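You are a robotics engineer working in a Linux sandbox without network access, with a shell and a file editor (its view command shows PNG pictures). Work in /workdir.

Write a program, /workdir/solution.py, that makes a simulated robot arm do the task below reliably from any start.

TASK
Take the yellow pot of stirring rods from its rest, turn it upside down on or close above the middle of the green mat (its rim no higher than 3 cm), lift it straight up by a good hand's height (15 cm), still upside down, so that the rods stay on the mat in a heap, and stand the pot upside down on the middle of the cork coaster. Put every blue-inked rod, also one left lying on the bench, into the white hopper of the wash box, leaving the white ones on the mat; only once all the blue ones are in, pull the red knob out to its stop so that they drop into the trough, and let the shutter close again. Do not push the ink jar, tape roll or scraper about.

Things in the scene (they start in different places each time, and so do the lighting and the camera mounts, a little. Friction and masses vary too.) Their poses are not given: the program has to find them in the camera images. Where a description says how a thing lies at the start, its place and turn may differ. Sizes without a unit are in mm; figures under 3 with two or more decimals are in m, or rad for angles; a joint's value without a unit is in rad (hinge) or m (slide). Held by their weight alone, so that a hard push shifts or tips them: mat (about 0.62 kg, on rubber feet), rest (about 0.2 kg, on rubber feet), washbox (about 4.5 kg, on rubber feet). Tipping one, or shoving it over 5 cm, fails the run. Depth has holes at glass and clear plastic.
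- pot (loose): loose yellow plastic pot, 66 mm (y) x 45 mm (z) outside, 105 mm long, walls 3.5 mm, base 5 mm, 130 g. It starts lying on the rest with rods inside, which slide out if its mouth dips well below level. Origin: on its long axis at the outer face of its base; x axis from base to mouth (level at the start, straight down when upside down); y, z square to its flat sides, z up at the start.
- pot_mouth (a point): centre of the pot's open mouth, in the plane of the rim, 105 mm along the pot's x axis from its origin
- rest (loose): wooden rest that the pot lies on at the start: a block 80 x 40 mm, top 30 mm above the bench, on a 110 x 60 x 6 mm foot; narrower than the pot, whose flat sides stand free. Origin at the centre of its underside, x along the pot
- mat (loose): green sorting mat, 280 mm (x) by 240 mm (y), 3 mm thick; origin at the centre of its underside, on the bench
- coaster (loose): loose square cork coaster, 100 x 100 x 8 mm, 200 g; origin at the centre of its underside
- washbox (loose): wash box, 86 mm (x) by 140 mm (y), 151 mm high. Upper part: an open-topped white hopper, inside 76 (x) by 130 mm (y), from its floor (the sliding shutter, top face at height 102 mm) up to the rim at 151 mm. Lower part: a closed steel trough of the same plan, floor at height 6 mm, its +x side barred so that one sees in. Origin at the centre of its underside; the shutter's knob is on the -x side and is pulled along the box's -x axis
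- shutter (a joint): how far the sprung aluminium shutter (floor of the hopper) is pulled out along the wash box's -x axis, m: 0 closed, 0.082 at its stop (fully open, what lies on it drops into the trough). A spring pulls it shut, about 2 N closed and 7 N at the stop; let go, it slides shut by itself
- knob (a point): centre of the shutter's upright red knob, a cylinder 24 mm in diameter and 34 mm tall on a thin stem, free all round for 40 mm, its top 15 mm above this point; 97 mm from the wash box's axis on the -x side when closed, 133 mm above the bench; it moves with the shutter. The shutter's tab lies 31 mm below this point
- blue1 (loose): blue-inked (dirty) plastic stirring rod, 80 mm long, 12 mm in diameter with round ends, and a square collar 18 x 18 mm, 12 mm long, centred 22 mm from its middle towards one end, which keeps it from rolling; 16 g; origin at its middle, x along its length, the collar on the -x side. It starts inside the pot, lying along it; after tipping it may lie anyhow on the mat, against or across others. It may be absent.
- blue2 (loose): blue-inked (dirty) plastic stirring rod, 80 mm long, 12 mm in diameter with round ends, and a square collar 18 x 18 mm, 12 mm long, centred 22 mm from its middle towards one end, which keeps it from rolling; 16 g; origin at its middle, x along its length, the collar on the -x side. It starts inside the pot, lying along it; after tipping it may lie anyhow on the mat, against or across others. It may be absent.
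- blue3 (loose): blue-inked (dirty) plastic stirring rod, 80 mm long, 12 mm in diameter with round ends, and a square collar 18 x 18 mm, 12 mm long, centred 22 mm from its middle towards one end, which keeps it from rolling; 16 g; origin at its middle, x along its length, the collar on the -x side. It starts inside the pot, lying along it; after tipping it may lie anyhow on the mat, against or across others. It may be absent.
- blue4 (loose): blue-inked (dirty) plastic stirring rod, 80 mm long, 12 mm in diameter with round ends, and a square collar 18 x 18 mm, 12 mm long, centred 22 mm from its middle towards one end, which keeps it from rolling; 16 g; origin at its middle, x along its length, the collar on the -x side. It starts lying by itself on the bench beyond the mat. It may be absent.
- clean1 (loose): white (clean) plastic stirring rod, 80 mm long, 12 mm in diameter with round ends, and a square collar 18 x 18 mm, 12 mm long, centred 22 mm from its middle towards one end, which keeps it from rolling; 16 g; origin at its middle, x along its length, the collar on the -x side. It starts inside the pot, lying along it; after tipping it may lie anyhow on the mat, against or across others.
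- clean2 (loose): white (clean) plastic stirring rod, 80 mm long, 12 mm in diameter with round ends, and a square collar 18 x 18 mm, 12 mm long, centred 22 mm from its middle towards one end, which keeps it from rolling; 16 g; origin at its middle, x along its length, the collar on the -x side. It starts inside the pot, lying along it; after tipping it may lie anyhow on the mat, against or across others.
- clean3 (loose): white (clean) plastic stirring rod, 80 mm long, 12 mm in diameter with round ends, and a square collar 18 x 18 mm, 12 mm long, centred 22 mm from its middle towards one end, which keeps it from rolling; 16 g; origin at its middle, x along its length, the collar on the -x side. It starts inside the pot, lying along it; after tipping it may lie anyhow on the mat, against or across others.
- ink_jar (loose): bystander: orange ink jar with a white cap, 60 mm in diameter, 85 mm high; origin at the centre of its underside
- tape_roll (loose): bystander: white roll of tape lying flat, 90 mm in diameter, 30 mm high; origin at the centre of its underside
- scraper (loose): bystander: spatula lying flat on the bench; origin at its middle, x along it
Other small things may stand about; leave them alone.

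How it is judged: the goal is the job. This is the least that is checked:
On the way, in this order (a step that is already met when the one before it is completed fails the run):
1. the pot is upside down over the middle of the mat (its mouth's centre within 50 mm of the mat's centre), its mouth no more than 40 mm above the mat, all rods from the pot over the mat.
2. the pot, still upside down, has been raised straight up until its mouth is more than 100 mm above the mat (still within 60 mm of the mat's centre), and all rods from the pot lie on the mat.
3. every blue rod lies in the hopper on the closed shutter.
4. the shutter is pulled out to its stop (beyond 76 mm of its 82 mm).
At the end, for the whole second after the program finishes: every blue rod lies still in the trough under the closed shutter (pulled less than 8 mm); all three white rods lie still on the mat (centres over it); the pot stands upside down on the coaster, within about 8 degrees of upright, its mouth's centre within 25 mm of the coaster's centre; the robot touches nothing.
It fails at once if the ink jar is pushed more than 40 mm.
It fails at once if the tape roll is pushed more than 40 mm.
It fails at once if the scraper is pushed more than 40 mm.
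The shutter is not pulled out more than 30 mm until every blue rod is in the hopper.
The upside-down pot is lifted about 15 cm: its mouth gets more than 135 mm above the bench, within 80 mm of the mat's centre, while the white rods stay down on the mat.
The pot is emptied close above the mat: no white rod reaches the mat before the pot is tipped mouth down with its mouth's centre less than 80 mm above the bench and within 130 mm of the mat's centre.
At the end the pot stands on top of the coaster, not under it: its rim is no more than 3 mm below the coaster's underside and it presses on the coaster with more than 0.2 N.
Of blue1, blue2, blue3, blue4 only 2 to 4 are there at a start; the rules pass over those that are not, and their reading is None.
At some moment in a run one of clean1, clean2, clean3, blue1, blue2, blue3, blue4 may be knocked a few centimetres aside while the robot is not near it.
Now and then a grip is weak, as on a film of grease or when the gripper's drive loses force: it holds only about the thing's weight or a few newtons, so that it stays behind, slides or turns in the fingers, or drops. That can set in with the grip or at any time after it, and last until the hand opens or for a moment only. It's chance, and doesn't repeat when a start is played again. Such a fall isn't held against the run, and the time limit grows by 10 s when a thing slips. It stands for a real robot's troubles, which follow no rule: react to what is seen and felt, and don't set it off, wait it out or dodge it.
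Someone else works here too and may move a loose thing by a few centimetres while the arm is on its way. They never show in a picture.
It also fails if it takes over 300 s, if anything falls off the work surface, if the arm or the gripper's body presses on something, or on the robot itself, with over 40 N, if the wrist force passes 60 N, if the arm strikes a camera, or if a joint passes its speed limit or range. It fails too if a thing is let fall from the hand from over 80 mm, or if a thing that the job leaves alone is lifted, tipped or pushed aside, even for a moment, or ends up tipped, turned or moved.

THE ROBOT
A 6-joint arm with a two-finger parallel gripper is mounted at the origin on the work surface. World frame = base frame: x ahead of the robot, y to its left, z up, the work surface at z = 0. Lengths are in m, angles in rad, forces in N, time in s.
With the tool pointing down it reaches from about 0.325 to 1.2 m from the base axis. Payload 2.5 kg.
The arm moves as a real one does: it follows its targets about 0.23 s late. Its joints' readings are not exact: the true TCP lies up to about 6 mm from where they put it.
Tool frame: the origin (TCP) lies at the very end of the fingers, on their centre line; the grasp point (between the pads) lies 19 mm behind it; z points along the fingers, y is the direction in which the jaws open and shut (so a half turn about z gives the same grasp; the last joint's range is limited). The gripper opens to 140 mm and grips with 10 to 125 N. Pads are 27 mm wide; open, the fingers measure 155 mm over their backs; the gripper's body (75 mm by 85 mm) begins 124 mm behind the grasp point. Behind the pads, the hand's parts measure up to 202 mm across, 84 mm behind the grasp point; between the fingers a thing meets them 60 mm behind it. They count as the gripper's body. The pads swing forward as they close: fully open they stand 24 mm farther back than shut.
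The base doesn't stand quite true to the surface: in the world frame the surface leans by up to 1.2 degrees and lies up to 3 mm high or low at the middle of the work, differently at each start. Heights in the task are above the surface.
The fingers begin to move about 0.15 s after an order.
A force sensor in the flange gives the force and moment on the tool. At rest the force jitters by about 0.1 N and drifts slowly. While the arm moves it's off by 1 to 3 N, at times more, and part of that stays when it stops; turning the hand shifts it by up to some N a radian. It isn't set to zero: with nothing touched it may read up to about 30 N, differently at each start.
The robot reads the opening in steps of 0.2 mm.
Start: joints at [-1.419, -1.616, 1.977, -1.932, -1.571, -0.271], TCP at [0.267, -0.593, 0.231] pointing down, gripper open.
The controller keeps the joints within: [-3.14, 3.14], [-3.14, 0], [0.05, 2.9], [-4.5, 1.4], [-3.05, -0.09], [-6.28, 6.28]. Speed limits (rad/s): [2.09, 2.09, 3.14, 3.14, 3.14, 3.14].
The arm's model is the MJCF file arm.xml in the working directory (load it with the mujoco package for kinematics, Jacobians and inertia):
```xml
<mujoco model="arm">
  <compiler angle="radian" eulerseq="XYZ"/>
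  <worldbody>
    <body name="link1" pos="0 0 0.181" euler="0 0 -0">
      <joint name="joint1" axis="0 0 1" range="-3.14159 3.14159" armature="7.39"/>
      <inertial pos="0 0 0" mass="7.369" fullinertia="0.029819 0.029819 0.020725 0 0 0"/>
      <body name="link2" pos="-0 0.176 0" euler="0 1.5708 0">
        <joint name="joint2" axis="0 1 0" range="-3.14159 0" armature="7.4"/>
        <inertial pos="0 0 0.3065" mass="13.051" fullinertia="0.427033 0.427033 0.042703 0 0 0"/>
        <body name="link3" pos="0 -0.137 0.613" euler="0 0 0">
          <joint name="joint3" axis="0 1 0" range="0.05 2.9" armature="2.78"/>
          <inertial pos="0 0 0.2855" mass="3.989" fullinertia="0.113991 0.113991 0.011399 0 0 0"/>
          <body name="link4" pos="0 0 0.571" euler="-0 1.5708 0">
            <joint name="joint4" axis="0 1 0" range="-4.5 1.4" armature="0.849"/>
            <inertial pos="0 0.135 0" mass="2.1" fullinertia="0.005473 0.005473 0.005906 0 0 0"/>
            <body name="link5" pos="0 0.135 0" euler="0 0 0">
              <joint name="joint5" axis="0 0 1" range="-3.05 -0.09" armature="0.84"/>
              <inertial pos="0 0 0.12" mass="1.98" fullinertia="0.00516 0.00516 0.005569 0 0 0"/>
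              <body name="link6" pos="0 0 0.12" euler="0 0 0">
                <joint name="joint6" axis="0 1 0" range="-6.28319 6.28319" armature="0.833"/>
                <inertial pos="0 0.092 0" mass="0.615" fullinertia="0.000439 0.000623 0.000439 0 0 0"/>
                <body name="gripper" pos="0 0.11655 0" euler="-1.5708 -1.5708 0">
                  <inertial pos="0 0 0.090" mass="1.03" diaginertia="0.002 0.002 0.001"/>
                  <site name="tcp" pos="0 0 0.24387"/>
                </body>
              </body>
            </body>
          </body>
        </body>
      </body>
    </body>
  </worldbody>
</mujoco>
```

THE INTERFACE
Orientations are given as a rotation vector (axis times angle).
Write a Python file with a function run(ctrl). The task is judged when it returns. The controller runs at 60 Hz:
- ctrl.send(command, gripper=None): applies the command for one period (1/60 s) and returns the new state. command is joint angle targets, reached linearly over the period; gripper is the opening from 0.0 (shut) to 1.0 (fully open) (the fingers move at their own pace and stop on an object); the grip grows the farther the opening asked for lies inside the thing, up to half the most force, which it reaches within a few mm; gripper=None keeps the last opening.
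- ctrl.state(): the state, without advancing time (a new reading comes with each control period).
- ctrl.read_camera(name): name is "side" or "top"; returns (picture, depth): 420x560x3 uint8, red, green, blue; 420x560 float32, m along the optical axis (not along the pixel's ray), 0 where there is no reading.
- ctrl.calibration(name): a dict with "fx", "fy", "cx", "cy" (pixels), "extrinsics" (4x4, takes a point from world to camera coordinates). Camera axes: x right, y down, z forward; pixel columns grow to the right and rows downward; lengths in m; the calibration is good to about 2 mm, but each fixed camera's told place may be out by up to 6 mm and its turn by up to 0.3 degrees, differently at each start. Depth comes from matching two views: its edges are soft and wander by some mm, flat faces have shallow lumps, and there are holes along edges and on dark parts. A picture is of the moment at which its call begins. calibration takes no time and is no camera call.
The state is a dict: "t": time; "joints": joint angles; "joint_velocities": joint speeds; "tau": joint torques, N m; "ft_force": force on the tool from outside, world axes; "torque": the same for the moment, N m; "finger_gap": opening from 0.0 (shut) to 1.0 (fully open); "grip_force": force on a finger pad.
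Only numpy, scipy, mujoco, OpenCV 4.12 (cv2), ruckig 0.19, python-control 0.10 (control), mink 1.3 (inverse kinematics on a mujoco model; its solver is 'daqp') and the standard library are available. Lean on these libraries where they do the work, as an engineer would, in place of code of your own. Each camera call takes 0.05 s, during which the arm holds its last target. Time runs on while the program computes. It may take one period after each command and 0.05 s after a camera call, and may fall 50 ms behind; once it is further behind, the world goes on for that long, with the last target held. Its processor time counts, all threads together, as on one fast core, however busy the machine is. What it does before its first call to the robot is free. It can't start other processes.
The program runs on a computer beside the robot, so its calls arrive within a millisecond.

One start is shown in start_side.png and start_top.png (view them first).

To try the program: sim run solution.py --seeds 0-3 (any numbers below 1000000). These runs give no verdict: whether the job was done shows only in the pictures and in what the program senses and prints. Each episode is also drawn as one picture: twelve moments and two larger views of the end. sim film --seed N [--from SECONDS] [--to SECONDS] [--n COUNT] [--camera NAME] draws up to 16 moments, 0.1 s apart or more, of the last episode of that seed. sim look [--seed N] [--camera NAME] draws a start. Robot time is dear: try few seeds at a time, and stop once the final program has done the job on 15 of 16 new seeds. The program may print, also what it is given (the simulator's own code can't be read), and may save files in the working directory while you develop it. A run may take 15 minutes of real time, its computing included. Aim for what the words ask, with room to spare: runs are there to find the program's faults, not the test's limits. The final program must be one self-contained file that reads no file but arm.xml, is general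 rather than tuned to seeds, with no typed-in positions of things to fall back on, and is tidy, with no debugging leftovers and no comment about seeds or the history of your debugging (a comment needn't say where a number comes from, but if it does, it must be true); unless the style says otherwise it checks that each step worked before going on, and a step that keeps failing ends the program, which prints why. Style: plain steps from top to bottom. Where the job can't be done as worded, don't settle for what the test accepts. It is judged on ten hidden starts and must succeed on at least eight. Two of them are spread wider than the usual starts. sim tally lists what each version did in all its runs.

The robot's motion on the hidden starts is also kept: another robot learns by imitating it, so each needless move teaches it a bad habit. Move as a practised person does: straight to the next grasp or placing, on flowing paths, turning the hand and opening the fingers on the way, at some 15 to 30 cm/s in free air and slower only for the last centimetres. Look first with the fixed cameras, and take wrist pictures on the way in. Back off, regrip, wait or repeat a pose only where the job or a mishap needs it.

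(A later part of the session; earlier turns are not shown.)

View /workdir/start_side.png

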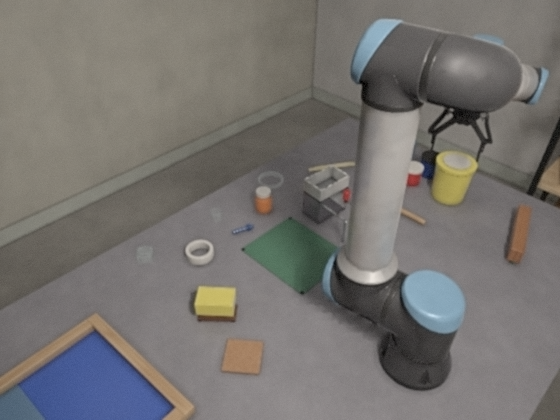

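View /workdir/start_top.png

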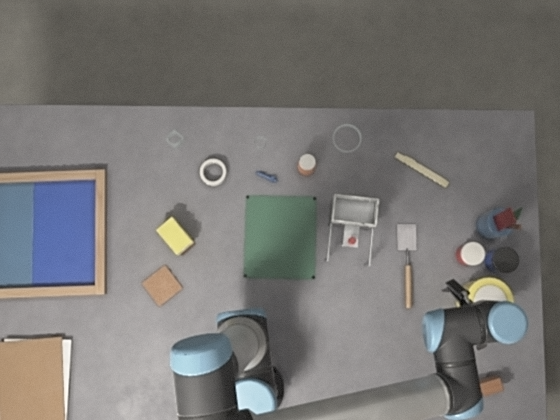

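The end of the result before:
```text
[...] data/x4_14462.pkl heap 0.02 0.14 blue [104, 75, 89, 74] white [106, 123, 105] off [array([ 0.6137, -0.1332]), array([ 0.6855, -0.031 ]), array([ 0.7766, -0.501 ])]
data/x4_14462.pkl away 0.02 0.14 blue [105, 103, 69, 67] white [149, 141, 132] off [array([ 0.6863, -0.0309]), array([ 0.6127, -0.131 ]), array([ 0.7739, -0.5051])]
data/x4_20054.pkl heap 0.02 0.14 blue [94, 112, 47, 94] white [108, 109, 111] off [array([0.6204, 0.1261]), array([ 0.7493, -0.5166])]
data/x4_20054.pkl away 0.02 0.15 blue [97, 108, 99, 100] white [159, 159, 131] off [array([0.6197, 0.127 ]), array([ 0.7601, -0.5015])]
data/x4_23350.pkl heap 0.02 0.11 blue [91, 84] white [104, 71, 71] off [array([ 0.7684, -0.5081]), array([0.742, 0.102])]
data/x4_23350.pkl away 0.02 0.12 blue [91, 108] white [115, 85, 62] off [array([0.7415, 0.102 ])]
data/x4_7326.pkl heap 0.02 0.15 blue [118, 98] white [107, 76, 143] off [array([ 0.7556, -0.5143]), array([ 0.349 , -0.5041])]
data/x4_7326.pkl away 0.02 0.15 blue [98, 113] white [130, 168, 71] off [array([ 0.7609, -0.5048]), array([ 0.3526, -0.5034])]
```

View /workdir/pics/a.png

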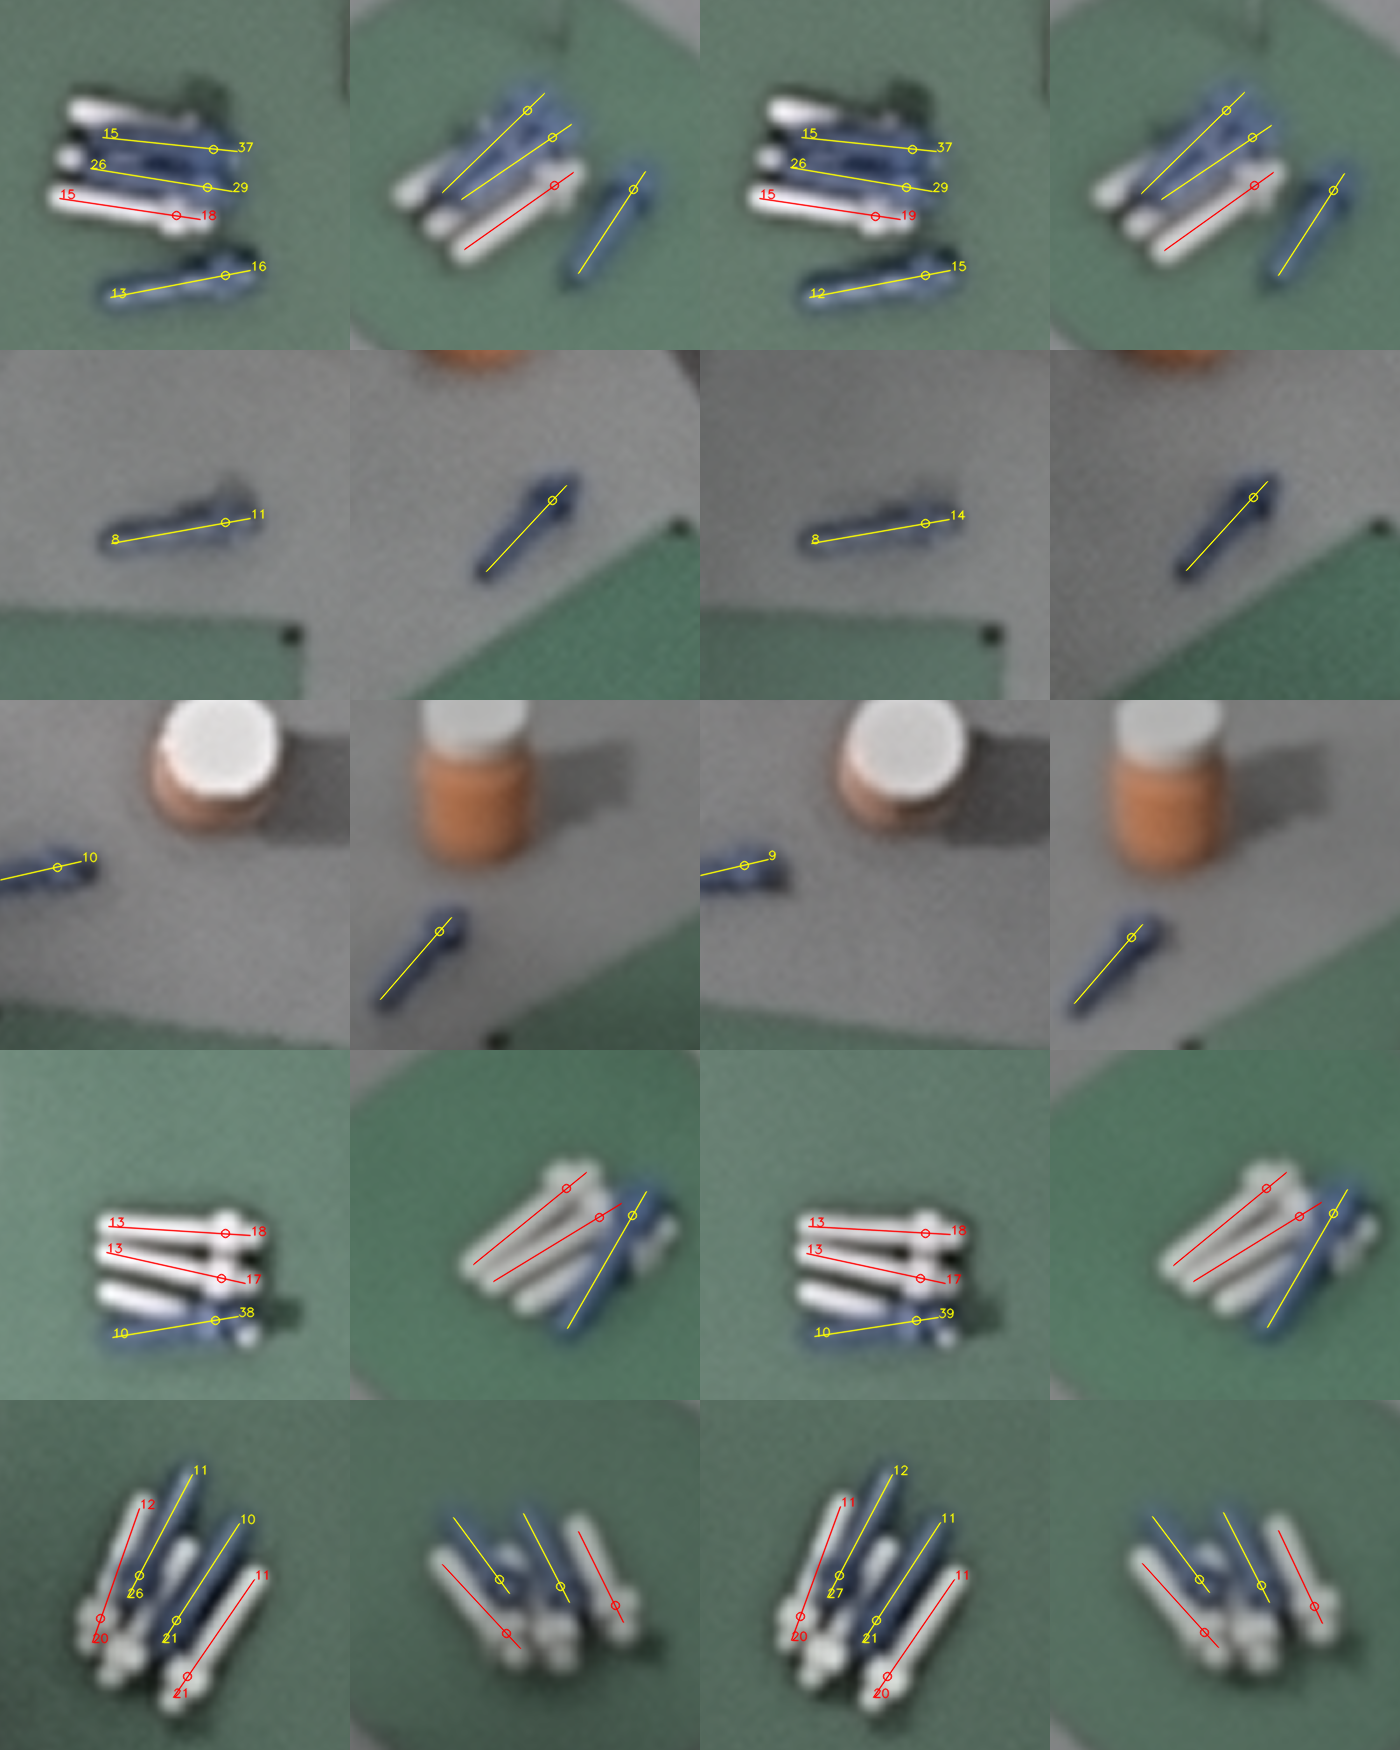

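```bash
cd /workdir; ls; wc -l src/*.py; cat src/a_head.py src/b_cam.py
```

```bash
cd /workdir; cat src/c_arm.py src/d_scene.py
```

```bash
cd /workdir; cat src/e_pot.py src/rec.py src/x2.py lib.py t15.py
```

```bash
cd /workdir; cat src/f_a_rods.py src/f_grasp.py
```

```text
arm.xml
cap.py
data
exp.py
kin.py
lib.py
pick.py
pick2.py
pics
src
start_side.png
start_top.png
t1.py
t10.py
t11.py
t12.py
t13.py
t14.py
t15.py
t2.py
t3.py
t4.py
t5.py
t6.py
t7.py
t8.py
t9.py
tip.py
tip2.py
tip3.py
tip4.py
tip5.py
tip6.py
tip7.py
v0.py
v1.py
v2.py
v3.py
zf.py
  111 src/a_head.py
  343 src/b_cam.py
  237 src/c_arm.py
  171 src/d_scene.py
  339 src/e_pot.py
  222 src/f_a_rods.py
   62 src/f_grasp.py
   14 src/rec.py
   58 src/x1.py
   14 src/x2.py
   23 src/x3.py
   14 src/x5.py
 1608 total
"""Tip the pot of rods out on the mat, stand it on the coaster and drop the blue rods into the wash box.

Positions are in the bench frame: the robot's frame, levelled so that the bench is z = 0.
A hand pose is (x, y, z, yaw, tilt) of the TCP: the jaws open level and square to the heading `yaw`,
and the fingers point down, swung towards that heading by `tilt`.
"""
import collections
import contextlib
import itertools
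import time

import cv2
import mujoco
import numpy as np
import ruckig
from scipy.interpolate import CubicSpline
from scipy.ndimage import gaussian_filter1d
from scipy.optimize import least_squares
from scipy.signal import bilinear, lfilter
from scipy.spatial.transform import Rotation

cv2.setNumThreads(1)

log = print
DT = 1 / 60
UP = np.array([0.0, 0.0, 1.0])

# Sizes from the task, m.
MAX_GAP = 0.140
GRASP_BACK = 0.019
POT_SIZE = np.array([0.105, 0.066, 0.045])
REST_TOP = 0.030
MAT_SIZE = np.array([0.280, 0.240, 0.003])
COASTER_SIZE = np.array([0.100, 0.100, 0.008])
HOPPER_FLOOR, HOPPER_RIM = 0.102, 0.151
KNOB_X, KNOB_Z, KNOB_TOP, KNOB_RADIUS = -0.097, 0.133, 0.148, 0.012
SHUTTER_TRAVEL = 0.082
ROD_HALF, ROD_RADIUS, COLLAR_AT = 0.040, 0.006, -0.022


class Failure(Exception):
    """A step did not work and cannot be put right."""


class Slip(Exception):
    """The thing is no longer held as it should be."""


# ---------------------------------------------------------------- geometry

def heading(yaw):
    return np.array([np.cos(yaw), np.sin(yaw), 0.0])


def turn(yaw, tilt=0.0):
    """Axes whose x points along `yaw`, raised by `tilt`, with y level."""
    c, s, ct, st = np.cos(yaw), np.sin(yaw), np.cos(tilt), np.sin(tilt)
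    return np.array([[c * ct, -s, -c * st], [s * ct, c, -s * st], [st, 0.0, ct]])


def hand_axes(pose):
    return turn(pose[3], pose[4]) * [1, -1, -1]


def nearest_angle(angle, to, period=np.pi):
    return to + (angle - to + period / 2) % period - period / 2


def corners(size):
    return np.array(list(itertools.product((-0.5, 0.5), repeat=3))) * size


def raised(pose, by):
    return pose + [0, 0, by, 0, 0]


def along_fingers(pose, by):
    return pose + [*(by * hand_axes(pose)[:, 2]), 0, 0]


def block(low, high):
    return corners(np.subtract(high, low)) + np.add(high, low) / 2


def tip_setback(gap):
    """How far the fingertips stand behind the TCP; they swing on links 100 mm long."""
    return 0.1 - np.sqrt(0.01 - (0.465 * gap) ** 2)


def hand_boxes(gap):
    """The hand as boxes (low corner, high corner) in the tool frame: the pads first, then links, body and wrist."""
    half, tip = gap / 2, -tip_setback(gap)
    right = [((-0.0135, half, tip - 0.065), (0.0135, half + 0.0075, tip)),
             ((-0.0135, half, tip - 0.062), (0.0135, half + 0.018, tip - 0.040)),
             ((-0.019, 0.0, tip - 0.100), (0.019, half + 0.032, tip - 0.062)),
             ((-0.019, 0.0, -0.190), (0.019, max(half + 0.025, 0.066), tip - 0.100))]
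    boxes = [box for low, high in right
             for box in ((low, high), ((low[0], -high[1], low[2]), (high[0], -low[1], high[2])))]
    return np.array(boxes + [((-0.038, -0.043, -0.245), (0.038, 0.043, -0.143)),
                             ((-0.047, -0.047, -0.410), (0.047, 0.047, -0.245))])


def hand_shapes(pose, gap):
    return [block(*box) @ hand_axes(pose).T + pose[:3] for box in hand_boxes(gap)]


def clearance(points, axes, origin, boxes):
    """Least distance from some points to boxes that are given in a frame."""
    local = (points - origin) @ axes
    beyond = np.maximum(boxes[:, None, 0] - local, local - boxes[:, None, 1])
    return (np.linalg.norm(np.maximum(beyond, 0), axis=2) + np.minimum(beyond.max(2), 0)).min(initial=1.0)


# ---------------------------------------------------------------- cameras

class Camera:
    """A fixed camera, with its pose in the bench frame."""

    def __init__(self, ctrl, name):
        cal = ctrl.calibration(name)
        self.name = name
        self.focal = np.array([cal["fx"], cal["fy"]])
        self.centre = np.array([cal["cx"], cal["cy"]])
        pose = np.linalg.inv(cal["extrinsics"])
        self.axes, self.place = pose[:3, :3], pose[:3, 3]
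        self.depth_scale = 1.0
        self.grid = self.rays(np.dstack(np.meshgrid(np.arange(560), np.arange(420)))).astype(np.float32)

    def rays(self, pixels):
        flat = (np.asarray(pixels) - self.centre) / self.focal
        return np.concatenate([flat, np.ones_like(flat[..., :1])], axis=-1)

    def project(self, points):
        local = (points - self.place) @ self.axes
        return local[..., :2] / local[..., 2:] * self.focal + self.centre

    def slope(self, point):
        """Pixels per metre that a point moves, as a 2 x 3 matrix."""
        return (self.project(point + 1e-3 * np.eye(3)) - self.project(point)).T / 1e-3

    def at_height(self, pixels, z):
        rays = self.rays(pixels) @ self.axes.T
        return self.place + rays * (z - self.place[2]) / rays[..., 2:]

    def cloud(self, depth):
        local = self.grid * (self.depth_scale * depth[..., None])
        return local @ self.axes.T.astype(np.float32) + self.place.astype(np.float32)

    def bench_plane(self, rgb, depth):
        """Normal of the bench and a point on it; also takes the bench's colour as the neutral grey."""
        points = self.cloud(depth)
        bench = (depth > 0) & in_work_area(points) & (np.abs(points[..., 2]) < 0.035)
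        self.grey = np.median(rgb[bench], axis=0).astype(np.float32)
        points = points[bench][::5]
        rows = np.c_[points[:, :2] - WORK_MIDDLE, np.ones(len(points))]
        keep = np.ones(len(points), bool)
        for _ in range(4):
            plane = np.linalg.lstsq(rows[keep], points[keep, 2], rcond=None)[0]
            error = points[:, 2] - rows @ plane
            keep = np.abs(error) < 2.2 * error[keep].std()
        normal = np.r_[-plane[:2], 1.0]
        return normal / np.linalg.norm(normal), np.r_[WORK_MIDDLE, plane[2]]


WORK_MIDDLE = np.array([0.5, 0.0])


def in_work_area(points):
    return (np.abs(points[..., 0] - WORK_MIDDLE[0]) < 0.42) & (np.abs(points[..., 1]) < 0.58)


def expose(ctrl, name, frames):
    """Mean picture and mean depth of several frames."""
    pictures, depths = zip(*[ctrl.read_camera(name) for _ in range(frames)])
    readings = sum((depth > 0).astype(np.float32) for depth in depths)
    return sum(p.astype(np.float32) for p in pictures) / frames, sum(depths) / np.maximum(readings, 1)


class View:
    """A picture, its colours relative to the bench's grey, with the hand's pose and the pixels that the robot hides."""

    def __init__(self, camera, rgb, depth, arm):
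        self.camera, self.depth = camera, depth
        self.rgb = rgb / camera.grey
        self.behind_arm = np.zeros(depth.shape, np.uint8)
        self.pose, self.gap, self.holding = arm.pose, arm.gap, arm.holding
        self.cover(self.behind_arm, arm.link_shapes(arm.state["joints"]))
        shapes = hand_shapes(self.pose, self.gap)
        if arm.holding:  # the far finger hides nothing of the thing held
            far = int((camera.place - self.pose[:3]) @ hand_axes(self.pose)[:, 1] > 0)
            del shapes[far:6:2]
        self.hidden = self.behind_arm.copy()
        self.cover(self.hidden, shapes)

    def cover(self, mask, shapes):
        for shape in shapes:
            pixels = np.clip(self.camera.project(shape), -2000, 2000)
            cv2.fillConvexPoly(mask, cv2.convexHull(np.round(pixels).astype(np.int32)), 1)

    def marks(self, points):
        mask = np.zeros_like(self.hidden)
        column, row = np.round(self.camera.project(points)).astype(int).T
        mask[np.clip(row, 0, 419), np.clip(column, 0, 559)] = 1
        return mask

    def shows(self, pixels, mask=None):
        mask = self.hidden if mask is None else mask
        column, row = np.moveaxis(np.round(pixels).astype(int), -1, 0)
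        return mask[np.clip(row, 0, 419), np.clip(column, 0, 559)] == 0

    def sample(self, pixels):
        return cv2.remap(self.rgb, pixels.astype(np.float32), None, cv2.INTER_LINEAR)

    def window(self, points, margin):
        """Slices of the picture around some points, and the slices' first pixel."""
        pixels = self.camera.project(points).reshape(-1, 2)
        low = np.clip(pixels.min(0) - margin, 0, (556, 416)).astype(int)
        high = np.clip(pixels.max(0) + margin, low + 4, (560, 420)).astype(int)
        return np.s_[low[1]:high[1], low[0]:high[0]], low


# Colour tests: each is above 1 on its own kind of thing.

def yellow(r, g, b):
    return (g - b - np.maximum(r - g, 2.2 * (g - r))) / (g + 0.15) / 0.08


def green(r, g, b):
    return (g - (r + b) / 2) / (g + 0.05) / 0.07


def cork(r, g, b):
    return np.minimum(r - g - 0.4 * (g - b), g - b) / (r + 0.1) / 0.05


def red(r, g, b):
    return (r - 1.6 * g + 0.6 * b) / (r + 0.1) / 0.20


def blue(r, g, b):
    return (b - np.maximum(r, g)) / (b + 0.1) / 0.06


def blobs(view, colour, z):
    """Patches of a colour in the work area, taken to lie at height z: (area, centre, sides, yaw of long side)."""
    mask = (colour(*cv2.split(view.rgb)) > 1) & (view.hidden == 0)
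    found = []
    for contour in cv2.findContours(mask.astype(np.uint8), cv2.RETR_EXTERNAL, cv2.CHAIN_APPROX_NONE)[0]:
        if len(contour) < 10:
            continue
        points = view.camera.at_height(contour[:, 0], z)[:, :2].astype(np.float32)
        centre, sides, angle = cv2.minAreaRect(points)
        if in_work_area(np.array(centre)):
            yaw = np.radians(angle + 90 * (sides[1] > sides[0]))
            found.append((cv2.contourArea(points), np.array(centre), np.sort(sides)[::-1], yaw))
    return found


def hull_distances(pixels, shape):
    """Signed distances of pixels from each side of the convex hull of the pixels `shape`, and the sides' normals."""
    hull = shape[cv2.convexHull(shape.astype(np.float32), returnPoints=False)[:, 0]]
    edges = np.roll(hull, -1, axis=0) - hull
    normals = edges[:, ::-1] * [1, -1] / (np.linalg.norm(edges, axis=1, keepdims=True) + 1e-9)
    return normals @ pixels.T - (hull * normals).sum(1, keepdims=True), normals


def outside_by(pixels, shape):
    return hull_distances(pixels, shape)[0].max(0)


DISC = cv2.getStructuringElement(cv2.MORPH_ELLIPSE, (11, 11))


Fit = collections.namedtuple("Fit", "pose match agreement gain")


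def fit_patch(views, colour, shape, guess, spread, between=lambda: None):
    """Fit a convex shape to the patch of its colour; `shape` gives its corners for parameters and a view.

    `spread` says how far each parameter may be from `guess`. Returns the parameters, the share of the shape's
    unhidden pixels that have the colour, their number less that of the others, and its gain over the guess.
    """
    guess, spread = np.asarray(guess, float), np.asarray(spread, float)
    patches = []
    for view in views:
        window, origin = view.window(shape(guess, view), 20)
        score = colour(*cv2.split(view.rgb[window]))
        pixels = np.dstack(np.indices(score.shape)[::-1]) + origin
        free = view.hidden[window] == 0
        inside = score[free & (score > 1)]
        level = max(0.45 * np.median(inside), 0.8) if len(inside) > 20 else 1.0
        member = np.clip(score / level - 0.5, 0, 1)
        member = cv2.morphologyEx(cv2.medianBlur(member.astype(np.float32), 3), cv2.MORPH_CLOSE, DISC)  # fills labels
        use = free | ((member == 1) & (view.behind_arm[window] == 0))
        use[1::2, ::2] = use[::2, 1::2] = False
        patches.append((view, pixels[use].astype(float), member[use]))
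    member = np.concatenate([patch[2] for patch in patches])

    def cover(steps, softness):  # the last parameter lets the whole patch look a little large or small
        between()
        pose = guess + steps[:-1] * spread
        distance = np.concatenate([outside_by(pixels, view.camera.project(shape(pose, view))) for view, pixels, _ in patches])
        return np.clip(0.5 - (distance - 0.3 * steps[-1]) / softness, 0, 1)

    steps = np.zeros(len(guess) + 1)
    for softness in (5.0, 2.0):
        steps = least_squares(lambda s: np.r_[cover(s, softness) - member, 0.7 * s], steps, max_nfev=8, ftol=3e-3).x
    before, after = cover(np.r_[0 * guess, steps[-1]], 2.0), cover(steps, 2.0)
    votes = 2 * (2 * member - 1)  # only every second pixel was used
    return Fit(guess + steps[:-1] * spread, after @ member / (after.sum() + 10), after @ votes, (after - before) @ votes)


def sharpen(view, shape, pose, spread):
    """Refine a fit on the steps in the picture along the shape's outline, which are sharper than its colour."""
    hull = cv2.convexHull(view.camera.project(shape(pose)).astype(np.float32))[:, 0]
    edge = np.concatenate([np.linspace(a, b, int(np.linalg.norm(b - a)))[3:-3] for a, b in zip(hull, np.roll(hull, 1, 0))])
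    edge = edge[view.shows(edge, cv2.dilate(view.hidden, np.ones((7, 7))))]
    if len(edge) < 30:
        return pose
    distances, normals = hull_distances(edge, hull)
    outward, across = normals[distances.argmax(0)], np.linspace(-2.5, 2.5, 11)
    for _ in range(2):
        profiles = view.sample(edge[:, None] + across[:, None] * outward[:, None])
        profiles -= profiles[:, -1:]
        share = np.einsum("ntc,nc->nt", profiles, profiles[:, 0]) / ((profiles[:, :1] ** 2).sum(2) + 1e-6)
        edge = edge + outward * (across[0] + np.trapezoid(np.clip(share, 0, 1), across))[:, None]

    def errors(p):  # the last parameter lets the whole outline look a little large or small
        return np.r_[outside_by(edge, view.camera.project(shape(pose + p[:-1] * spread))) - p[-1], p[:-1], 3 * p[-1]]

    return pose + spread * least_squares(errors, np.zeros(len(pose) + 1), loss="cauchy", f_scale=0.7).x[:-1]


def slab(size, base=0.0):
    """Shape of a box that lies flat at height `base`; its parameters are x, y and yaw."""
    return lambda p, view=None: corners(size) @ turn(p[2]).T + [p[0], p[1], base + size[2] / 2]


def find_slab(view, colour, size, base, what):
    """Search the whole work area for a box of known colour and size."""
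    found = [b for b in blobs(view, colour, base + size[2]) if b[0] > 0.5 * size[0] * size[1]]
    if found:
        _, centre, sides, yaw = min(found, key=lambda b: np.abs(b[2] - size[:2]).sum())
        pose, match, *_ = fit_patch([view], colour, slab(size, base), [*centre, yaw], [0.02, 0.02, 0.3])
        if match > 0.7:
            return sharpen(view, slab(size, base), pose, np.array([0.005, 0.005, 0.05]))
    raise Failure(f"the {what} is not to be seen")


def level_cameras(cameras, exposures):
    """Move the cameras into the bench frame; returns its axes and origin in the robot's frame.

    Depth shows well how the bench leans but has an error of scale, so it has little say in the bench's height.
    """
    planes = [camera.bench_plane(*exposure) for camera, exposure in zip(cameras, exposures)]
    normal, middle = np.mean(planes, axis=0)
    axes = Rotation.align_vectors([normal], [UP])[0].as_matrix()
    origin = middle * [1, 1, 0.2] - axes @ np.r_[WORK_MIDDLE, 0.0]
    for camera, (own_normal, own_middle) in zip(cameras, planes):
        height = (camera.place - own_middle * [1, 1, 0.2]) @ own_normal
        camera.depth_scale = float(height / ((camera.place - own_middle) @ own_normal))
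        camera.axes = axes.T @ Rotation.align_vectors([normal], [own_normal])[0].as_matrix() @ camera.axes
        camera.place = np.r_[(axes.T @ (camera.place - origin))[:2], height]
    return axes, origin


def align_cameras(top, side, mat):
    """Slide the two cameras along the bench until they agree on the mat; returns the mat's pose."""
    spread = np.array([0.01, 0.01, 0.001])
    seen = sharpen(side, slab(MAT_SIZE), fit_patch([side], green, slab(MAT_SIZE), mat, spread)[0], spread)
    agreed = (mat + seen) / 2
    for camera, own in ((top.camera, mat), (side.camera, seen)):
        spin = turn(agreed[2] - own[2])
        camera.axes = spin @ camera.axes
        camera.place = spin @ (camera.place - [*own[:2], 0]) + [*agreed[:2], 0]
    return agreed


def find_fingertips(view, doubt):
    """How far the dark fingertips are seen from their expected place, in pixels, and the weight of that reading.

    `doubt` is the covariance of the expected place.
    """
    seen_as = along_fingers(view.pose, -0.003)  # the fingers look this much shorter than they feel
    shapes = [view.camera.project(shape) for shape in hand_shapes(seen_as, view.gap)]
    edge, outward = [], []
    for k, pad in enumerate(shapes[:2]):
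        tip, root = pad[1::2], pad[::2]
        lines = [(tip[i], tip[i] + 0.5 * (root[i] - tip[i])) for i in range(4)]
        lines += [(tip[i], tip[j]) for i, j in ((0, 1), (1, 3), (3, 2), (2, 0))]
        points = np.concatenate([np.linspace(a, b, 2 + int(np.linalg.norm(b - a)))[1:] for a, b in lines])
        distances, normals = hull_distances(points, pad)
        keep = (distances.max(0) > -0.02) & view.shows(points, view.behind_arm)
        for other in shapes[:k] + shapes[k + 1:]:
            keep &= outside_by(points, other) > 1.0
        edge.append(points[keep])
        outward.append(normals[distances.argmax(0)[keep]])
    edge, outward = np.concatenate(edge), np.concatenate(outward)
    if len(edge) < 15:
        return np.zeros(2), np.zeros((2, 2))

    def contrast(shifts):
        light, dark = (view.sample(edge + shifts[:, None] + side * outward).mean(2) for side in (0.9, -0.9))
        return np.tanh((light - dark) / 0.5) * np.clip((0.8 - dark) / 0.25, 0, 1)

    shift = np.zeros(2)
    for step in (0.5, 0.1):
        shifts = shift + step * np.array(list(itertools.product(range(-9, 10), repeat=2)))
        scores = contrast(shifts)
        unlikely = np.einsum("ni,ij,nj->n", shifts, np.linalg.inv(doubt + 0.3 * np.eye(2)), shifts)
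        best = (scores.sum(1) - 0.01 * unlikely ** 2).argmax()
        shift = shifts[best]
    if scores[best].mean() < 0.15 or unlikely[best] > 12:
        return np.zeros(2), np.zeros((2, 2))
    return shift, 0.5 * (outward.T * np.clip(scores[best], 0, 1)) @ outward


def find_washbox(views, guess, reach, swing):
    """Pose of the wash box: the thin bright rim of the hopper is searched for around a guess."""
    box = np.array([[-1, -1, 0], [1, -1, 0], [1, 1, 0], [-1, 1, 0]]) * [0.0405, 0.0675, 0] + HOPPER_RIM * UP
    rim = np.concatenate([np.linspace(a, b, 12, endpoint=False) for a, b in zip(box, np.roll(box, -1, axis=0))])
    ridges = []
    for view in views:
        light = np.log(view.rgb.min(2) + 0.1)
        ridges.append(np.tanh((light - cv2.GaussianBlur(light, (0, 0), 2)) / 0.2) * (view.hidden == 0))
    pose = np.array(guess, float)
    for reach, swing, count in ((reach, swing, 2 * int(reach / 0.004) + 1), (0.004, 0.05, 9), (0.001, 0.015, 5)):
        shifts = np.array(list(itertools.product(np.linspace(-reach, reach, count), repeat=2)))
        best = (-np.inf, pose)
        for yaw in pose[2] + np.linspace(-swing, swing, max(5, 2 * int(swing / 0.06) + 1)):
            points = rim @ turn(yaw).T + [*pose[:2], 0]
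            scores = 0
            for view, ridge in zip(views, ridges):
                pixels = view.camera.project(points) + shifts[:, None] @ view.camera.slope(points.mean(0))[:, :2].T
                scores += cv2.remap(ridge, pixels.astype(np.float32), None, cv2.INTER_LINEAR).mean(1)
            if scores.max() > best[0]:
                best = (scores.max(), np.r_[pose[:2] + shifts[scores.argmax()], yaw])
        score, pose = best
    return pose, score


def find_knob(view):
    """Rough place of the red knob: the red patch of its size that stands high above the bench."""
    found = []
    for area, centre, sides, _ in blobs(view, red, KNOB_TOP):
        column, row = np.round(view.camera.project(np.r_[centre, KNOB_TOP])).astype(int)
        depth = view.depth[row - 3:row + 4, column - 3:column + 4]
        if depth.any() and sides[0] < 0.045:
            z = (view.camera.place + view.camera.axes @ view.camera.rays([column, row]) * np.median(depth[depth > 0]))[2]
            if 0.08 < z < 0.18:
                found.append((area, *centre))
    if not found:
        raise Failure("the knob is not to be seen")
    return np.array(max(found)[1:])
```

```text


# ---------------------------------------------------------------- motion

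# The links as capsules: body, two ends in its frame, radius.
LINKS = [(0, (0, 0, 0.03), (0, 0, 0.2), 0.10), (1, (0, 0, 0), (0, 0.21, 0), 0.10), (2, (0, 0, 0), (0, 0, 0.613), 0.07),
         (3, (0, 0.16, 0), (0, 0, 0), 0.08), (3, (0, 0, 0), (0, 0, 0.571), 0.055), (4, (0, -0.02, 0), (0, 0.135, 0), 0.062),
         (5, (0, 0, -0.02), (0, 0, 0.12), 0.062), (6, (0, -0.02, 0), (0, 0.07, 0), 0.06)]
JOINT_SPEEDS = np.array([2.09, 2.09, 3.14, 3.14, 3.14, 3.14])
LAG = 0.0855  # s, time constant of the joints' second-order lag
BALL = np.array([v / np.linalg.norm(v) for v in itertools.product((-1, 0, 1), repeat=3) if any(v)])


class Stroke:
    """One jerk-limited movement; `shift` turns progress (0 to 1) into a change of hand pose."""

    def __init__(self, shift, start, length, speed, acceleration):
        profile = ruckig.InputParameter(1)
        profile.current_position, profile.target_position = [0.0], [1.0]
        profile.max_velocity = [speed / length]
        profile.max_acceleration = [acceleration / length]
        self.timing = ruckig.Trajectory(1)
        for abruptness in (7.13, 6.71, 6.37):  # ruckig refuses limits that just meet
            profile.max_jerk = [abruptness * acceleration / length]
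            with contextlib.suppress(ruckig.RuckigError):
                ruckig.Ruckig(1).calculate(profile, self.timing)
                break
        self.shift, self.start, self.end = shift, start, start + self.timing.duration

    def at(self, clock):
        return self.shift(self.timing.at_time(np.clip(clock - self.start, 0, self.timing.duration))[0][0])


class Arm:
    """Moves the hand along overlapping strokes, which add up to a flowing path."""

    def __init__(self, ctrl, bench_axes, bench_origin):
        self.ctrl = ctrl
        self.axes, self.origin = bench_axes, bench_origin
        self.model = mujoco.MjModel.from_xml_path("arm.xml")
        self.data = mujoco.MjData(self.model)
        self.state = ctrl.state()
        self.joints = np.array(self.state["joints"])
        self.bias = np.zeros(5)  # true hand pose minus the pose that the joints tell
        self.gap_order = MAX_GAP
        self.holding, self.slack = False, 0.0
        self.clock, self.stepped_at = 0.0, self.state["t"]
        self.strokes, self.idle = [], 0.0
        self.base = self.order = self.goal = np.zeros(5)
        self.base = self.order = self.goal = self.pose
        self.forces = [self.state["ft_force"]]
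        self.last_send = time.process_time()

    def forward(self, joints):
        self.data.qpos[:] = joints
        mujoco.mj_kinematics(self.model, self.data)
        return self.data.site_xpos[0], self.data.site_xmat[0].reshape(3, 3)

    def inverse(self, pose, joints, rounds=3):
        place, axes = self.axes @ pose[:3] + self.origin, self.axes @ hand_axes(pose)
        jacobian = np.zeros((6, 6))
        for _ in range(rounds):
            now, now_axes = self.forward(joints)
            mujoco.mj_comPos(self.model, self.data)
            mujoco.mj_jacSite(self.model, self.data, jacobian[:3], jacobian[3:], 0)
            error = np.r_[place - now, cv2.Rodrigues(axes @ now_axes.T)[0][:, 0]]
            change = np.linalg.solve(jacobian.T @ jacobian + 1e-6 * np.eye(6), jacobian.T @ error)
            joints = joints + change / max(1.0, np.abs(change).max() / 0.3)
        return joints

    def joint_path(self, poses):
        """Joints for a run of poses; empty unless the arm stays well within its range and clear of itself."""
        path = []
        joints = np.array([np.arctan2(poses[0][1], poses[0][0]) - 0.4, -1.6, 2.3, -2.3, -1.57, 0.0])
        joints[5] = joints[0] - poses[0][3]
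        for k, pose in enumerate(poses):
            joints = self.inverse(pose, joints, 4 if k else 8)
            missed = np.linalg.norm(self.forward(joints)[0] - self.axes @ pose[:3] - self.origin)
            wrist = np.hypot(*self.data.xpos[6, :2])
            if missed > 0.003 or wrist < 0.25 or not (0.4 < joints[2] < 2.78 and -2.8 < joints[4] < -0.35):
                return []
            path.append(joints)
        return path

    def link_shapes(self, joints):
        """Points that enclose each link of the arm."""
        self.forward(joints)
        shapes = []
        for body, start, end, radius in LINKS:
            ends = np.array([start, end]) @ self.data.xmat[body].reshape(3, 3).T + self.data.xpos[body]
            shapes.append(((ends - self.origin) @ self.axes + radius * BALL[:, None]).reshape(-1, 3))
        return shapes

    @property
    def pose(self):
        """Where the hand is now."""
        place, axes = self.forward(self.state["joints"])
        axes = self.axes.T @ axes
        yaw = nearest_angle(np.arctan2(axes[0, 1], -axes[1, 1]), self.order[3], 2 * np.pi)
        tilt = np.arctan2(axes[:, 2] @ heading(yaw), -axes[2, 2])
        return np.r_[self.axes.T @ (place - self.origin), yaw, tilt] + self.bias

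    @property
    def aim(self):
        """Where the hand will be after the strokes under way."""
        return self.goal + self.bias

    @property
    def gap(self):
        return self.state["finger_gap"] * MAX_GAP

    @property
    def time_left(self):
        return max([stroke.end - self.clock for stroke in self.strokes] + [0.0])

    def force(self):
        return self.axes.T @ np.mean(self.forces[-5:], axis=0)

    def step(self):
        """Send one command, making up for the time of a camera call and keeping the joints below their top speed."""
        period = DT + min(self.ctrl.state()["t"] - self.stepped_at, 0.05)
        advance = period
        for _ in range(3):
            self.order = self.base + sum(stroke.at(self.clock + advance) for stroke in self.strokes)
            joints = self.inverse(self.order, self.joints)
            haste = (np.abs(joints - self.joints) / (period * JOINT_SPEEDS)).max()
            if haste < 0.88 or not self.strokes:
                break
            advance *= 0.85 / haste
        self.joints = joints
        self.clock += advance
        while self.strokes and self.strokes[0].end <= self.clock:
            self.base = self.base + self.strokes.pop(0).shift(1.0)
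        self.idle = 0.0 if self.strokes else self.idle + DT
        self.send(joints)

    def send(self, joints):
        self.state = self.ctrl.send(joints, float(np.clip(self.gap_order / MAX_GAP, 0, 1)))
        self.stepped_at = self.state["t"]
        self.forces = self.forces[-30:] + [self.state["ft_force"]]
        self.last_send = time.process_time()
        self.slack = self.slack + DT if self.holding and self.state["grip_force"] < 0.3 else 0.0
        if self.slack > 0.15:
            self.holding = False
            self.stop()
            raise Slip("it slid out of the fingers")

    def stop(self):
        self.strokes, self.base, self.goal = [], self.order, self.order

    def swing(self, path, length, speed, acceleration):
        """Run a fast curved path from rest to rest; `path` turns progress (0 to 1) into a hand pose.

        The joints' lag would cut its curves, so the orders lead the path by what the lag takes away.
        """
        knots = np.linspace(0, 1, 19)
        route = [self.inverse(self.goal, self.joints)]
        for knot in knots:
            route.append(self.inverse(path(knot) - self.bias, route[-1]))
            self.keep_moving()
        route = CubicSpline(knots, route[1:])
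        for speed in speed * 0.95 ** np.arange(20):
            stroke = Stroke(float, 0.0, length, speed, acceleration)
            ordered = np.array([stroke.at(t) for t in np.arange(0, stroke.end + 0.35, DT)])
            reached = lfilter(*bilinear([1], [LAG ** 2, 2.08 * LAG, 1], 1 / DT), ordered)
            rate = np.gradient(reached, DT)[:, None]
            if (np.abs(route(reached, 1) * rate) < 0.86 * JOINT_SPEEDS).all():
                break
        orders = route(reached) + route(reached, 1) * (ordered - reached)[:, None] + route(reached, 2) * (LAG * rate) ** 2
        self.run()
        for progress, joints in zip(ordered, orders):
            self.joints, self.order = joints, path(progress) - self.bias
            self.send(joints)
        self.stop()

    def keep_moving(self):
        """Called from long computations, so that the arm goes on meanwhile."""
        if time.process_time() - self.last_send > 0.009:
            self.step()

    def wait(self, seconds):
        for _ in range(round(seconds / DT)):
            self.step()

    def follow(self, shift, length, speed, acceleration, overlap):
        """Queue a stroke that begins `overlap` seconds before those under way end."""
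        start = self.clock + max(self.time_left - overlap, 0.0)
        self.strokes.append(Stroke(shift, start, max(length, 1e-4), speed, acceleration))
        self.goal, self.idle = self.goal + shift(1.0), 0.0

    def go(self, pose, speed=0.28, overlap=0.0):
        """Queue a straight stroke to a pose."""
        change = pose - self.aim
        length = max(np.linalg.norm(change[:3]), 0.2 * np.linalg.norm(change[3:]))
        self.follow(lambda s: s * change, length, speed, 0.9, overlap)

    def run(self, until=0.0):
        """Carry on until the strokes have only `until` seconds left."""
        while self.time_left > until:
            self.step()

    def settle(self):
        """Carry on until the hand has come to rest at its aim."""
        self.run()
        for _ in range(45):
            if np.abs((self.pose - self.aim) * [1, 1, 1, 0.1, 0.1]).max() < 0.0008:
                break
            self.step()

    def feel_way(self, limit=4.5):
        """Carry on to the end of the strokes, unless the hand meets something: then ease off it and return True."""
        self.forces = self.forces[-1:]
        while np.linalg.norm(self.forces[-1] - np.median(self.forces[-20:], axis=0)) < limit:
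            if self.idle > 0.6 or (not self.strokes and np.linalg.norm((self.pose - self.aim)[:3]) < 0.0007):
                return False
            self.step()
        here = self.pose - self.bias
        back = (here - self.order) / max(np.linalg.norm((here - self.order)[:3]), 1e-3)
        self.stop()
        self.base = self.goal = here + 0.005 * back
        self.wait(0.07)
        self.base = self.goal = here + 0.001 * back
        self.wait(0.15)
        return True

    def grip(self, opening):
        """Order an opening and wait until the fingers have stopped; returns whether they hold something."""
        self.holding = False
        self.gap_order = opening
        self.wait(0.2)
        for _ in range(30):
            before = self.gap
            self.wait(0.035)
            if abs(self.gap - before) < 0.0003:
                break
        self.holding = self.state["grip_force"] > 1.0
        return self.holding


# ---------------------------------------------------------------- the scene

# The wash box in its own frame: body, the shutter's tab with the knob, and the two rails on their legs.
WASHBOX_PARTS = [((-0.043, -0.070, 0), (0.043, 0.070, HOPPER_RIM)), ((-0.118, -0.026, 0.09), (-0.043, 0.026, 0.102)),
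                 ((-0.109, -0.012, 0.1), (-0.085, 0.012, KNOB_TOP))]
WASHBOX_PARTS += [((x0, y - 0.004, z0), (x1, y + 0.004, 0.104))
                  for y in (-0.068, 0.068) for x0, x1, z0 in ((-0.170, -0.043, 0.092), (-0.170, -0.160, 0))]


def filled(low, high, spacing=0.014):
    """Points on the faces of a box."""
    points = np.array(list(itertools.product(*[np.linspace(a, b, 2 + int((b - a) / spacing)) for a, b in zip(low, high)])))
    return points[(np.isclose(points, low) | np.isclose(points, high)).any(1)]


WASHBOX_POINTS = np.concatenate([filled(*part) for part in WASHBOX_PARTS])


def pot_shape(pose, size):
    """Corners of the pot; its pose is the centre, the heading of the mouth and how far the mouth is raised."""
    return corners(size) @ turn(pose[3], pose[4]).T + pose[:3]


class Scene:
    """What is known about the things on the bench, kept up to date from the two cameras."""

    def __init__(self, ctrl):
        self.ctrl = ctrl
        self.cameras = [Camera(ctrl, name) for name in ("top", "side")]
        exposures = [expose(ctrl, camera.name, 2) for camera in self.cameras]
        self.arm = Arm(ctrl, *level_cameras(self.cameras, exposures))
        self.doubt = np.diag([0.005, 0.005, 0.004]) ** 2  # covariance of the arm's bias

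        top, side = [View(camera, *exposure, self.arm) for camera, exposure in zip(self.cameras, exposures)]
        self.mat = align_cameras(top, side, find_slab(top, green, MAT_SIZE, 0, "mat"))
        self.coaster = find_slab(top, cork, COASTER_SIZE, 0, "coaster")
        x, y, yaw = find_slab(top, yellow, POT_SIZE, REST_TOP, "pot")
        self.pot = np.array([x, y, REST_TOP + POT_SIZE[2] / 2, nearest_angle(yaw, np.arctan2(y, x)), 0.0])
        self.pot_size = POT_SIZE
        self.hold = None  # while the pot is held: its centre from the TCP in its own frame, and the hand's tilt to it

        knob = find_knob(top)
        guesses = [np.r_[knob - KNOB_X * heading(yaw)[:2], yaw] for yaw in np.arange(-1.2, 1.3, 0.4)]
        self.washbox, score = max((find_washbox([top], guess, 0.02, 0.2) for guess in guesses), key=lambda f: f[1])
        if score < 0.3:
            raise Failure("the wash box is not to be seen")
        self.clutter = np.zeros((0, 3))
        self.map_clutter(top)
        rest = filled((-0.045, -0.025, REST_TOP - 0.001), (0.045, 0.025, REST_TOP)) @ turn(yaw).T + [x, y, 0]
        self.clutter = np.concatenate([self.clutter, rest])

    def look(self, frames=1):
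        """A view from each camera; the arm goes on moving between the pictures."""
        views = []
        for camera in self.cameras:
            self.arm.step()
            views.append(View(camera, *expose(self.ctrl, camera.name, frames), self.arm))
        self.arm.step()
        if self.hold:
            self.pot = self.held_pot(views[1].pose)
        return views

    def map_clutter(self, top):
        """Points on the things that stand about; what the arm hides is kept from before."""
        points = top.camera.cloud(top.depth)
        height = cv2.medianBlur(np.where(top.depth > 0, points[..., 2], 0).astype(np.float32), 3)
        known = cv2.dilate(top.hidden, np.ones((13, 13)))
        solid = ((height > 0.014) & (top.depth > 0) & (known == 0)).astype(np.uint8)
        solid = cv2.morphologyEx(solid, cv2.MORPH_OPEN, np.ones((3, 3)))[::2, ::2] > 0
        tops = points[::2, ::2][solid] + 0.008 * UP
        tops = tops[in_work_area(tops * [0.9, 0.8, 1]) & (np.hypot(*tops[:, :2].T) > 0.25)]
        for pose, low, high in ((self.washbox, (-0.19, -0.09), (0.06, 0.09)), (self.mat, (-0.14, -0.12), (0.14, 0.12)),
                                (self.coaster, (-0.06, -0.06), (0.06, 0.06)), (self.pot[[0, 1, 3]], (-0.07, -0.05), (0.07, 0.05))):
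            local = ((tops - [*pose[:2], 0]) @ turn(pose[2]))[:, :2]
            tops = tops[((local < low) | (local > high)).any(1)]
        self.clutter_shapes = []
        for contour in cv2.findContours(cv2.dilate(top.marks(tops), np.ones((5, 5))), cv2.RETR_EXTERNAL, cv2.CHAIN_APPROX_NONE)[0]:
            part = tops[outside_by(top.camera.project(tops), contour[:, 0].astype(float)) < 0]
            rim = cv2.convexHull(part[:, :2].astype(np.float32))[:, 0]
            rim = rim + 0.008 * np.sign(rim - rim.mean(0))
            self.clutter_shapes.append(np.array([[*p, z] for p in rim for z in (0, part[:, 2].max())]))
        sides = [tops[tops[:, 2] > z + 0.01][::2] * [1, 1, 0] + z * UP for z in (0.03, 0.06, 0.09)]
        self.clutter = np.concatenate([tops, *sides, self.clutter[~top.shows(top.camera.project(self.clutter), known)]])

    def obstacles(self, near, within, pot=True):
        """Points on everything that the hand must keep clear of, around a place."""
        points = [self.clutter, WASHBOX_POINTS @ turn(self.washbox[2]).T + [*self.washbox[:2], 0]]
        if pot and not self.hold:
            points.append(filled(-self.pot_size / 2, self.pot_size / 2) @ turn(*self.pot[3:]).T + self.pot[:3])
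        points = np.concatenate(points)
        return points[np.linalg.norm(points[:, :2] - near[:2], axis=1) < within]

    def known_shapes(self, view):
        """Shapes that a rod must not be looked for in: the wash box, the pot, the clutter and whatever is held."""
        shapes = [block(*part) @ turn(self.washbox[2]).T + [*self.washbox[:2], 0] for part in WASHBOX_PARTS]
        shapes.append(pot_shape(self.pot, self.pot_size + 0.006))
        if view.holding:
            shapes.append(corners([0.18, 0.04, 0.05]) @ hand_axes(view.pose).T + view.pose[:3])
        return shapes + self.clutter_shapes

    def tallest(self, start, end, width):
        """Height of the tallest obstacle beside the straight way between two places."""
        points, way = self.obstacles(start, 2.0), end[:2] - start[:2]
        offsets = points[:, :2] - start[:2]
        share = np.clip(offsets @ way / (way @ way + 1e-9), 0, 1)
        return points[np.linalg.norm(offsets - share[:, None] * way, axis=1) < width, 2].max(initial=0.0)

    def calibrate(self, views, drift):
        """Correct the arm's bias from where the fingertips are seen; it may have drifted since the last time."""
        self.doubt += np.eye(3) * drift ** 2
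        weight, pull = np.linalg.inv(self.doubt), np.zeros(3)
        for view in views:
            slope = view.camera.slope(view.pose[:3])
            shift, trust = find_fingertips(view, slope @ self.doubt @ slope.T)
            weight += slope.T @ trust @ slope
            pull += slope.T @ trust @ shift
            self.arm.keep_moving()
        self.doubt = np.linalg.inv(weight)
        self.arm.bias = self.arm.bias + np.r_[self.doubt @ pull, 0, 0]

    def track(self, views, pose, colour, size):
        """Follow a flat thing that may have been moved."""
        for view in views:
            view.cover(view.hidden, [pot_shape(self.pot, self.pot_size + 0.01)])
        fit = fit_patch(views, colour, slab(size), pose, [0.02, 0.02, 0.1], self.arm.keep_moving)
        moved = np.abs((fit.pose - pose) * [1, 1, 0.1]).max() > 0.005
        return fit.pose if moved and fit.match > 0.8 and fit.gain > 80 else pose

    def travel(self, goal, width=0.09, spare=0.035):
        """Queue a flowing way to a pose: up, across above everything in between, and down."""
        arm = self.arm
        start = arm.aim
        height = max(self.tallest(start, goal, width) + spare, start[2], goal[2])
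        if height > start[2] + 0.002:
            arm.go(np.r_[start[:2], height, start[3:]], overlap=0.25)
        near_start, near_goal = (self.tallest(end, end, width + 0.07) + spare > end[2] for end in (start, goal))
        arm.go(np.r_[goal[:2], height, goal[3:]], overlap=0.3 if near_start else 0.55)
        if height > goal[2] + 0.002:
            arm.go(goal, overlap=0.3 if near_goal else 0.65)

    def in_sight(self, points, joints):
        """Whether the top camera would see these points past the arm."""
        camera = self.cameras[0]
        pixels = camera.project(points)
        return all(outside_by(pixels, camera.project(shape)).min() > 0 for shape in self.arm.link_shapes(joints))

    def step_aside(self, points):
        """Unless the top camera sees these points past the arm, take the upright hand the least way that lets it."""
        arm = self.arm
        if self.in_sight(points, arm.inverse(arm.goal, arm.joints, 8)):
            return
        for distance, direction in itertools.product(np.arange(0.06, 0.5, 0.04), (-1.57, 1.57, -2.2, 2.2)):
            pose = np.r_[arm.aim[:2] + distance * heading(direction)[:2], max(arm.aim[2], 0.19), arm.aim[3], 0]
            path = arm.joint_path([pose])
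            arm.keep_moving()
            if path and self.in_sight(points, path[0]):
                return self.travel(pose)

    def track_washbox(self, views):
        _, before = find_washbox(views, self.washbox, 0.0, 0.0)
        found, score = find_washbox(views, self.washbox, 0.055, 0.2)
        self.arm.keep_moving()
        if score > max(before + 0.04, 0.1) and np.abs((found - self.washbox) * [1, 1, 0.1]).max() > 0.004:
            self.washbox = found

    def held_pot(self, hand):
        """Pose of the held pot for a pose of the hand."""
        offset, tilt = self.hold
        return np.r_[hand[:3] + turn(hand[3], hand[4] - tilt) @ offset, hand[3], hand[4] - tilt]
```

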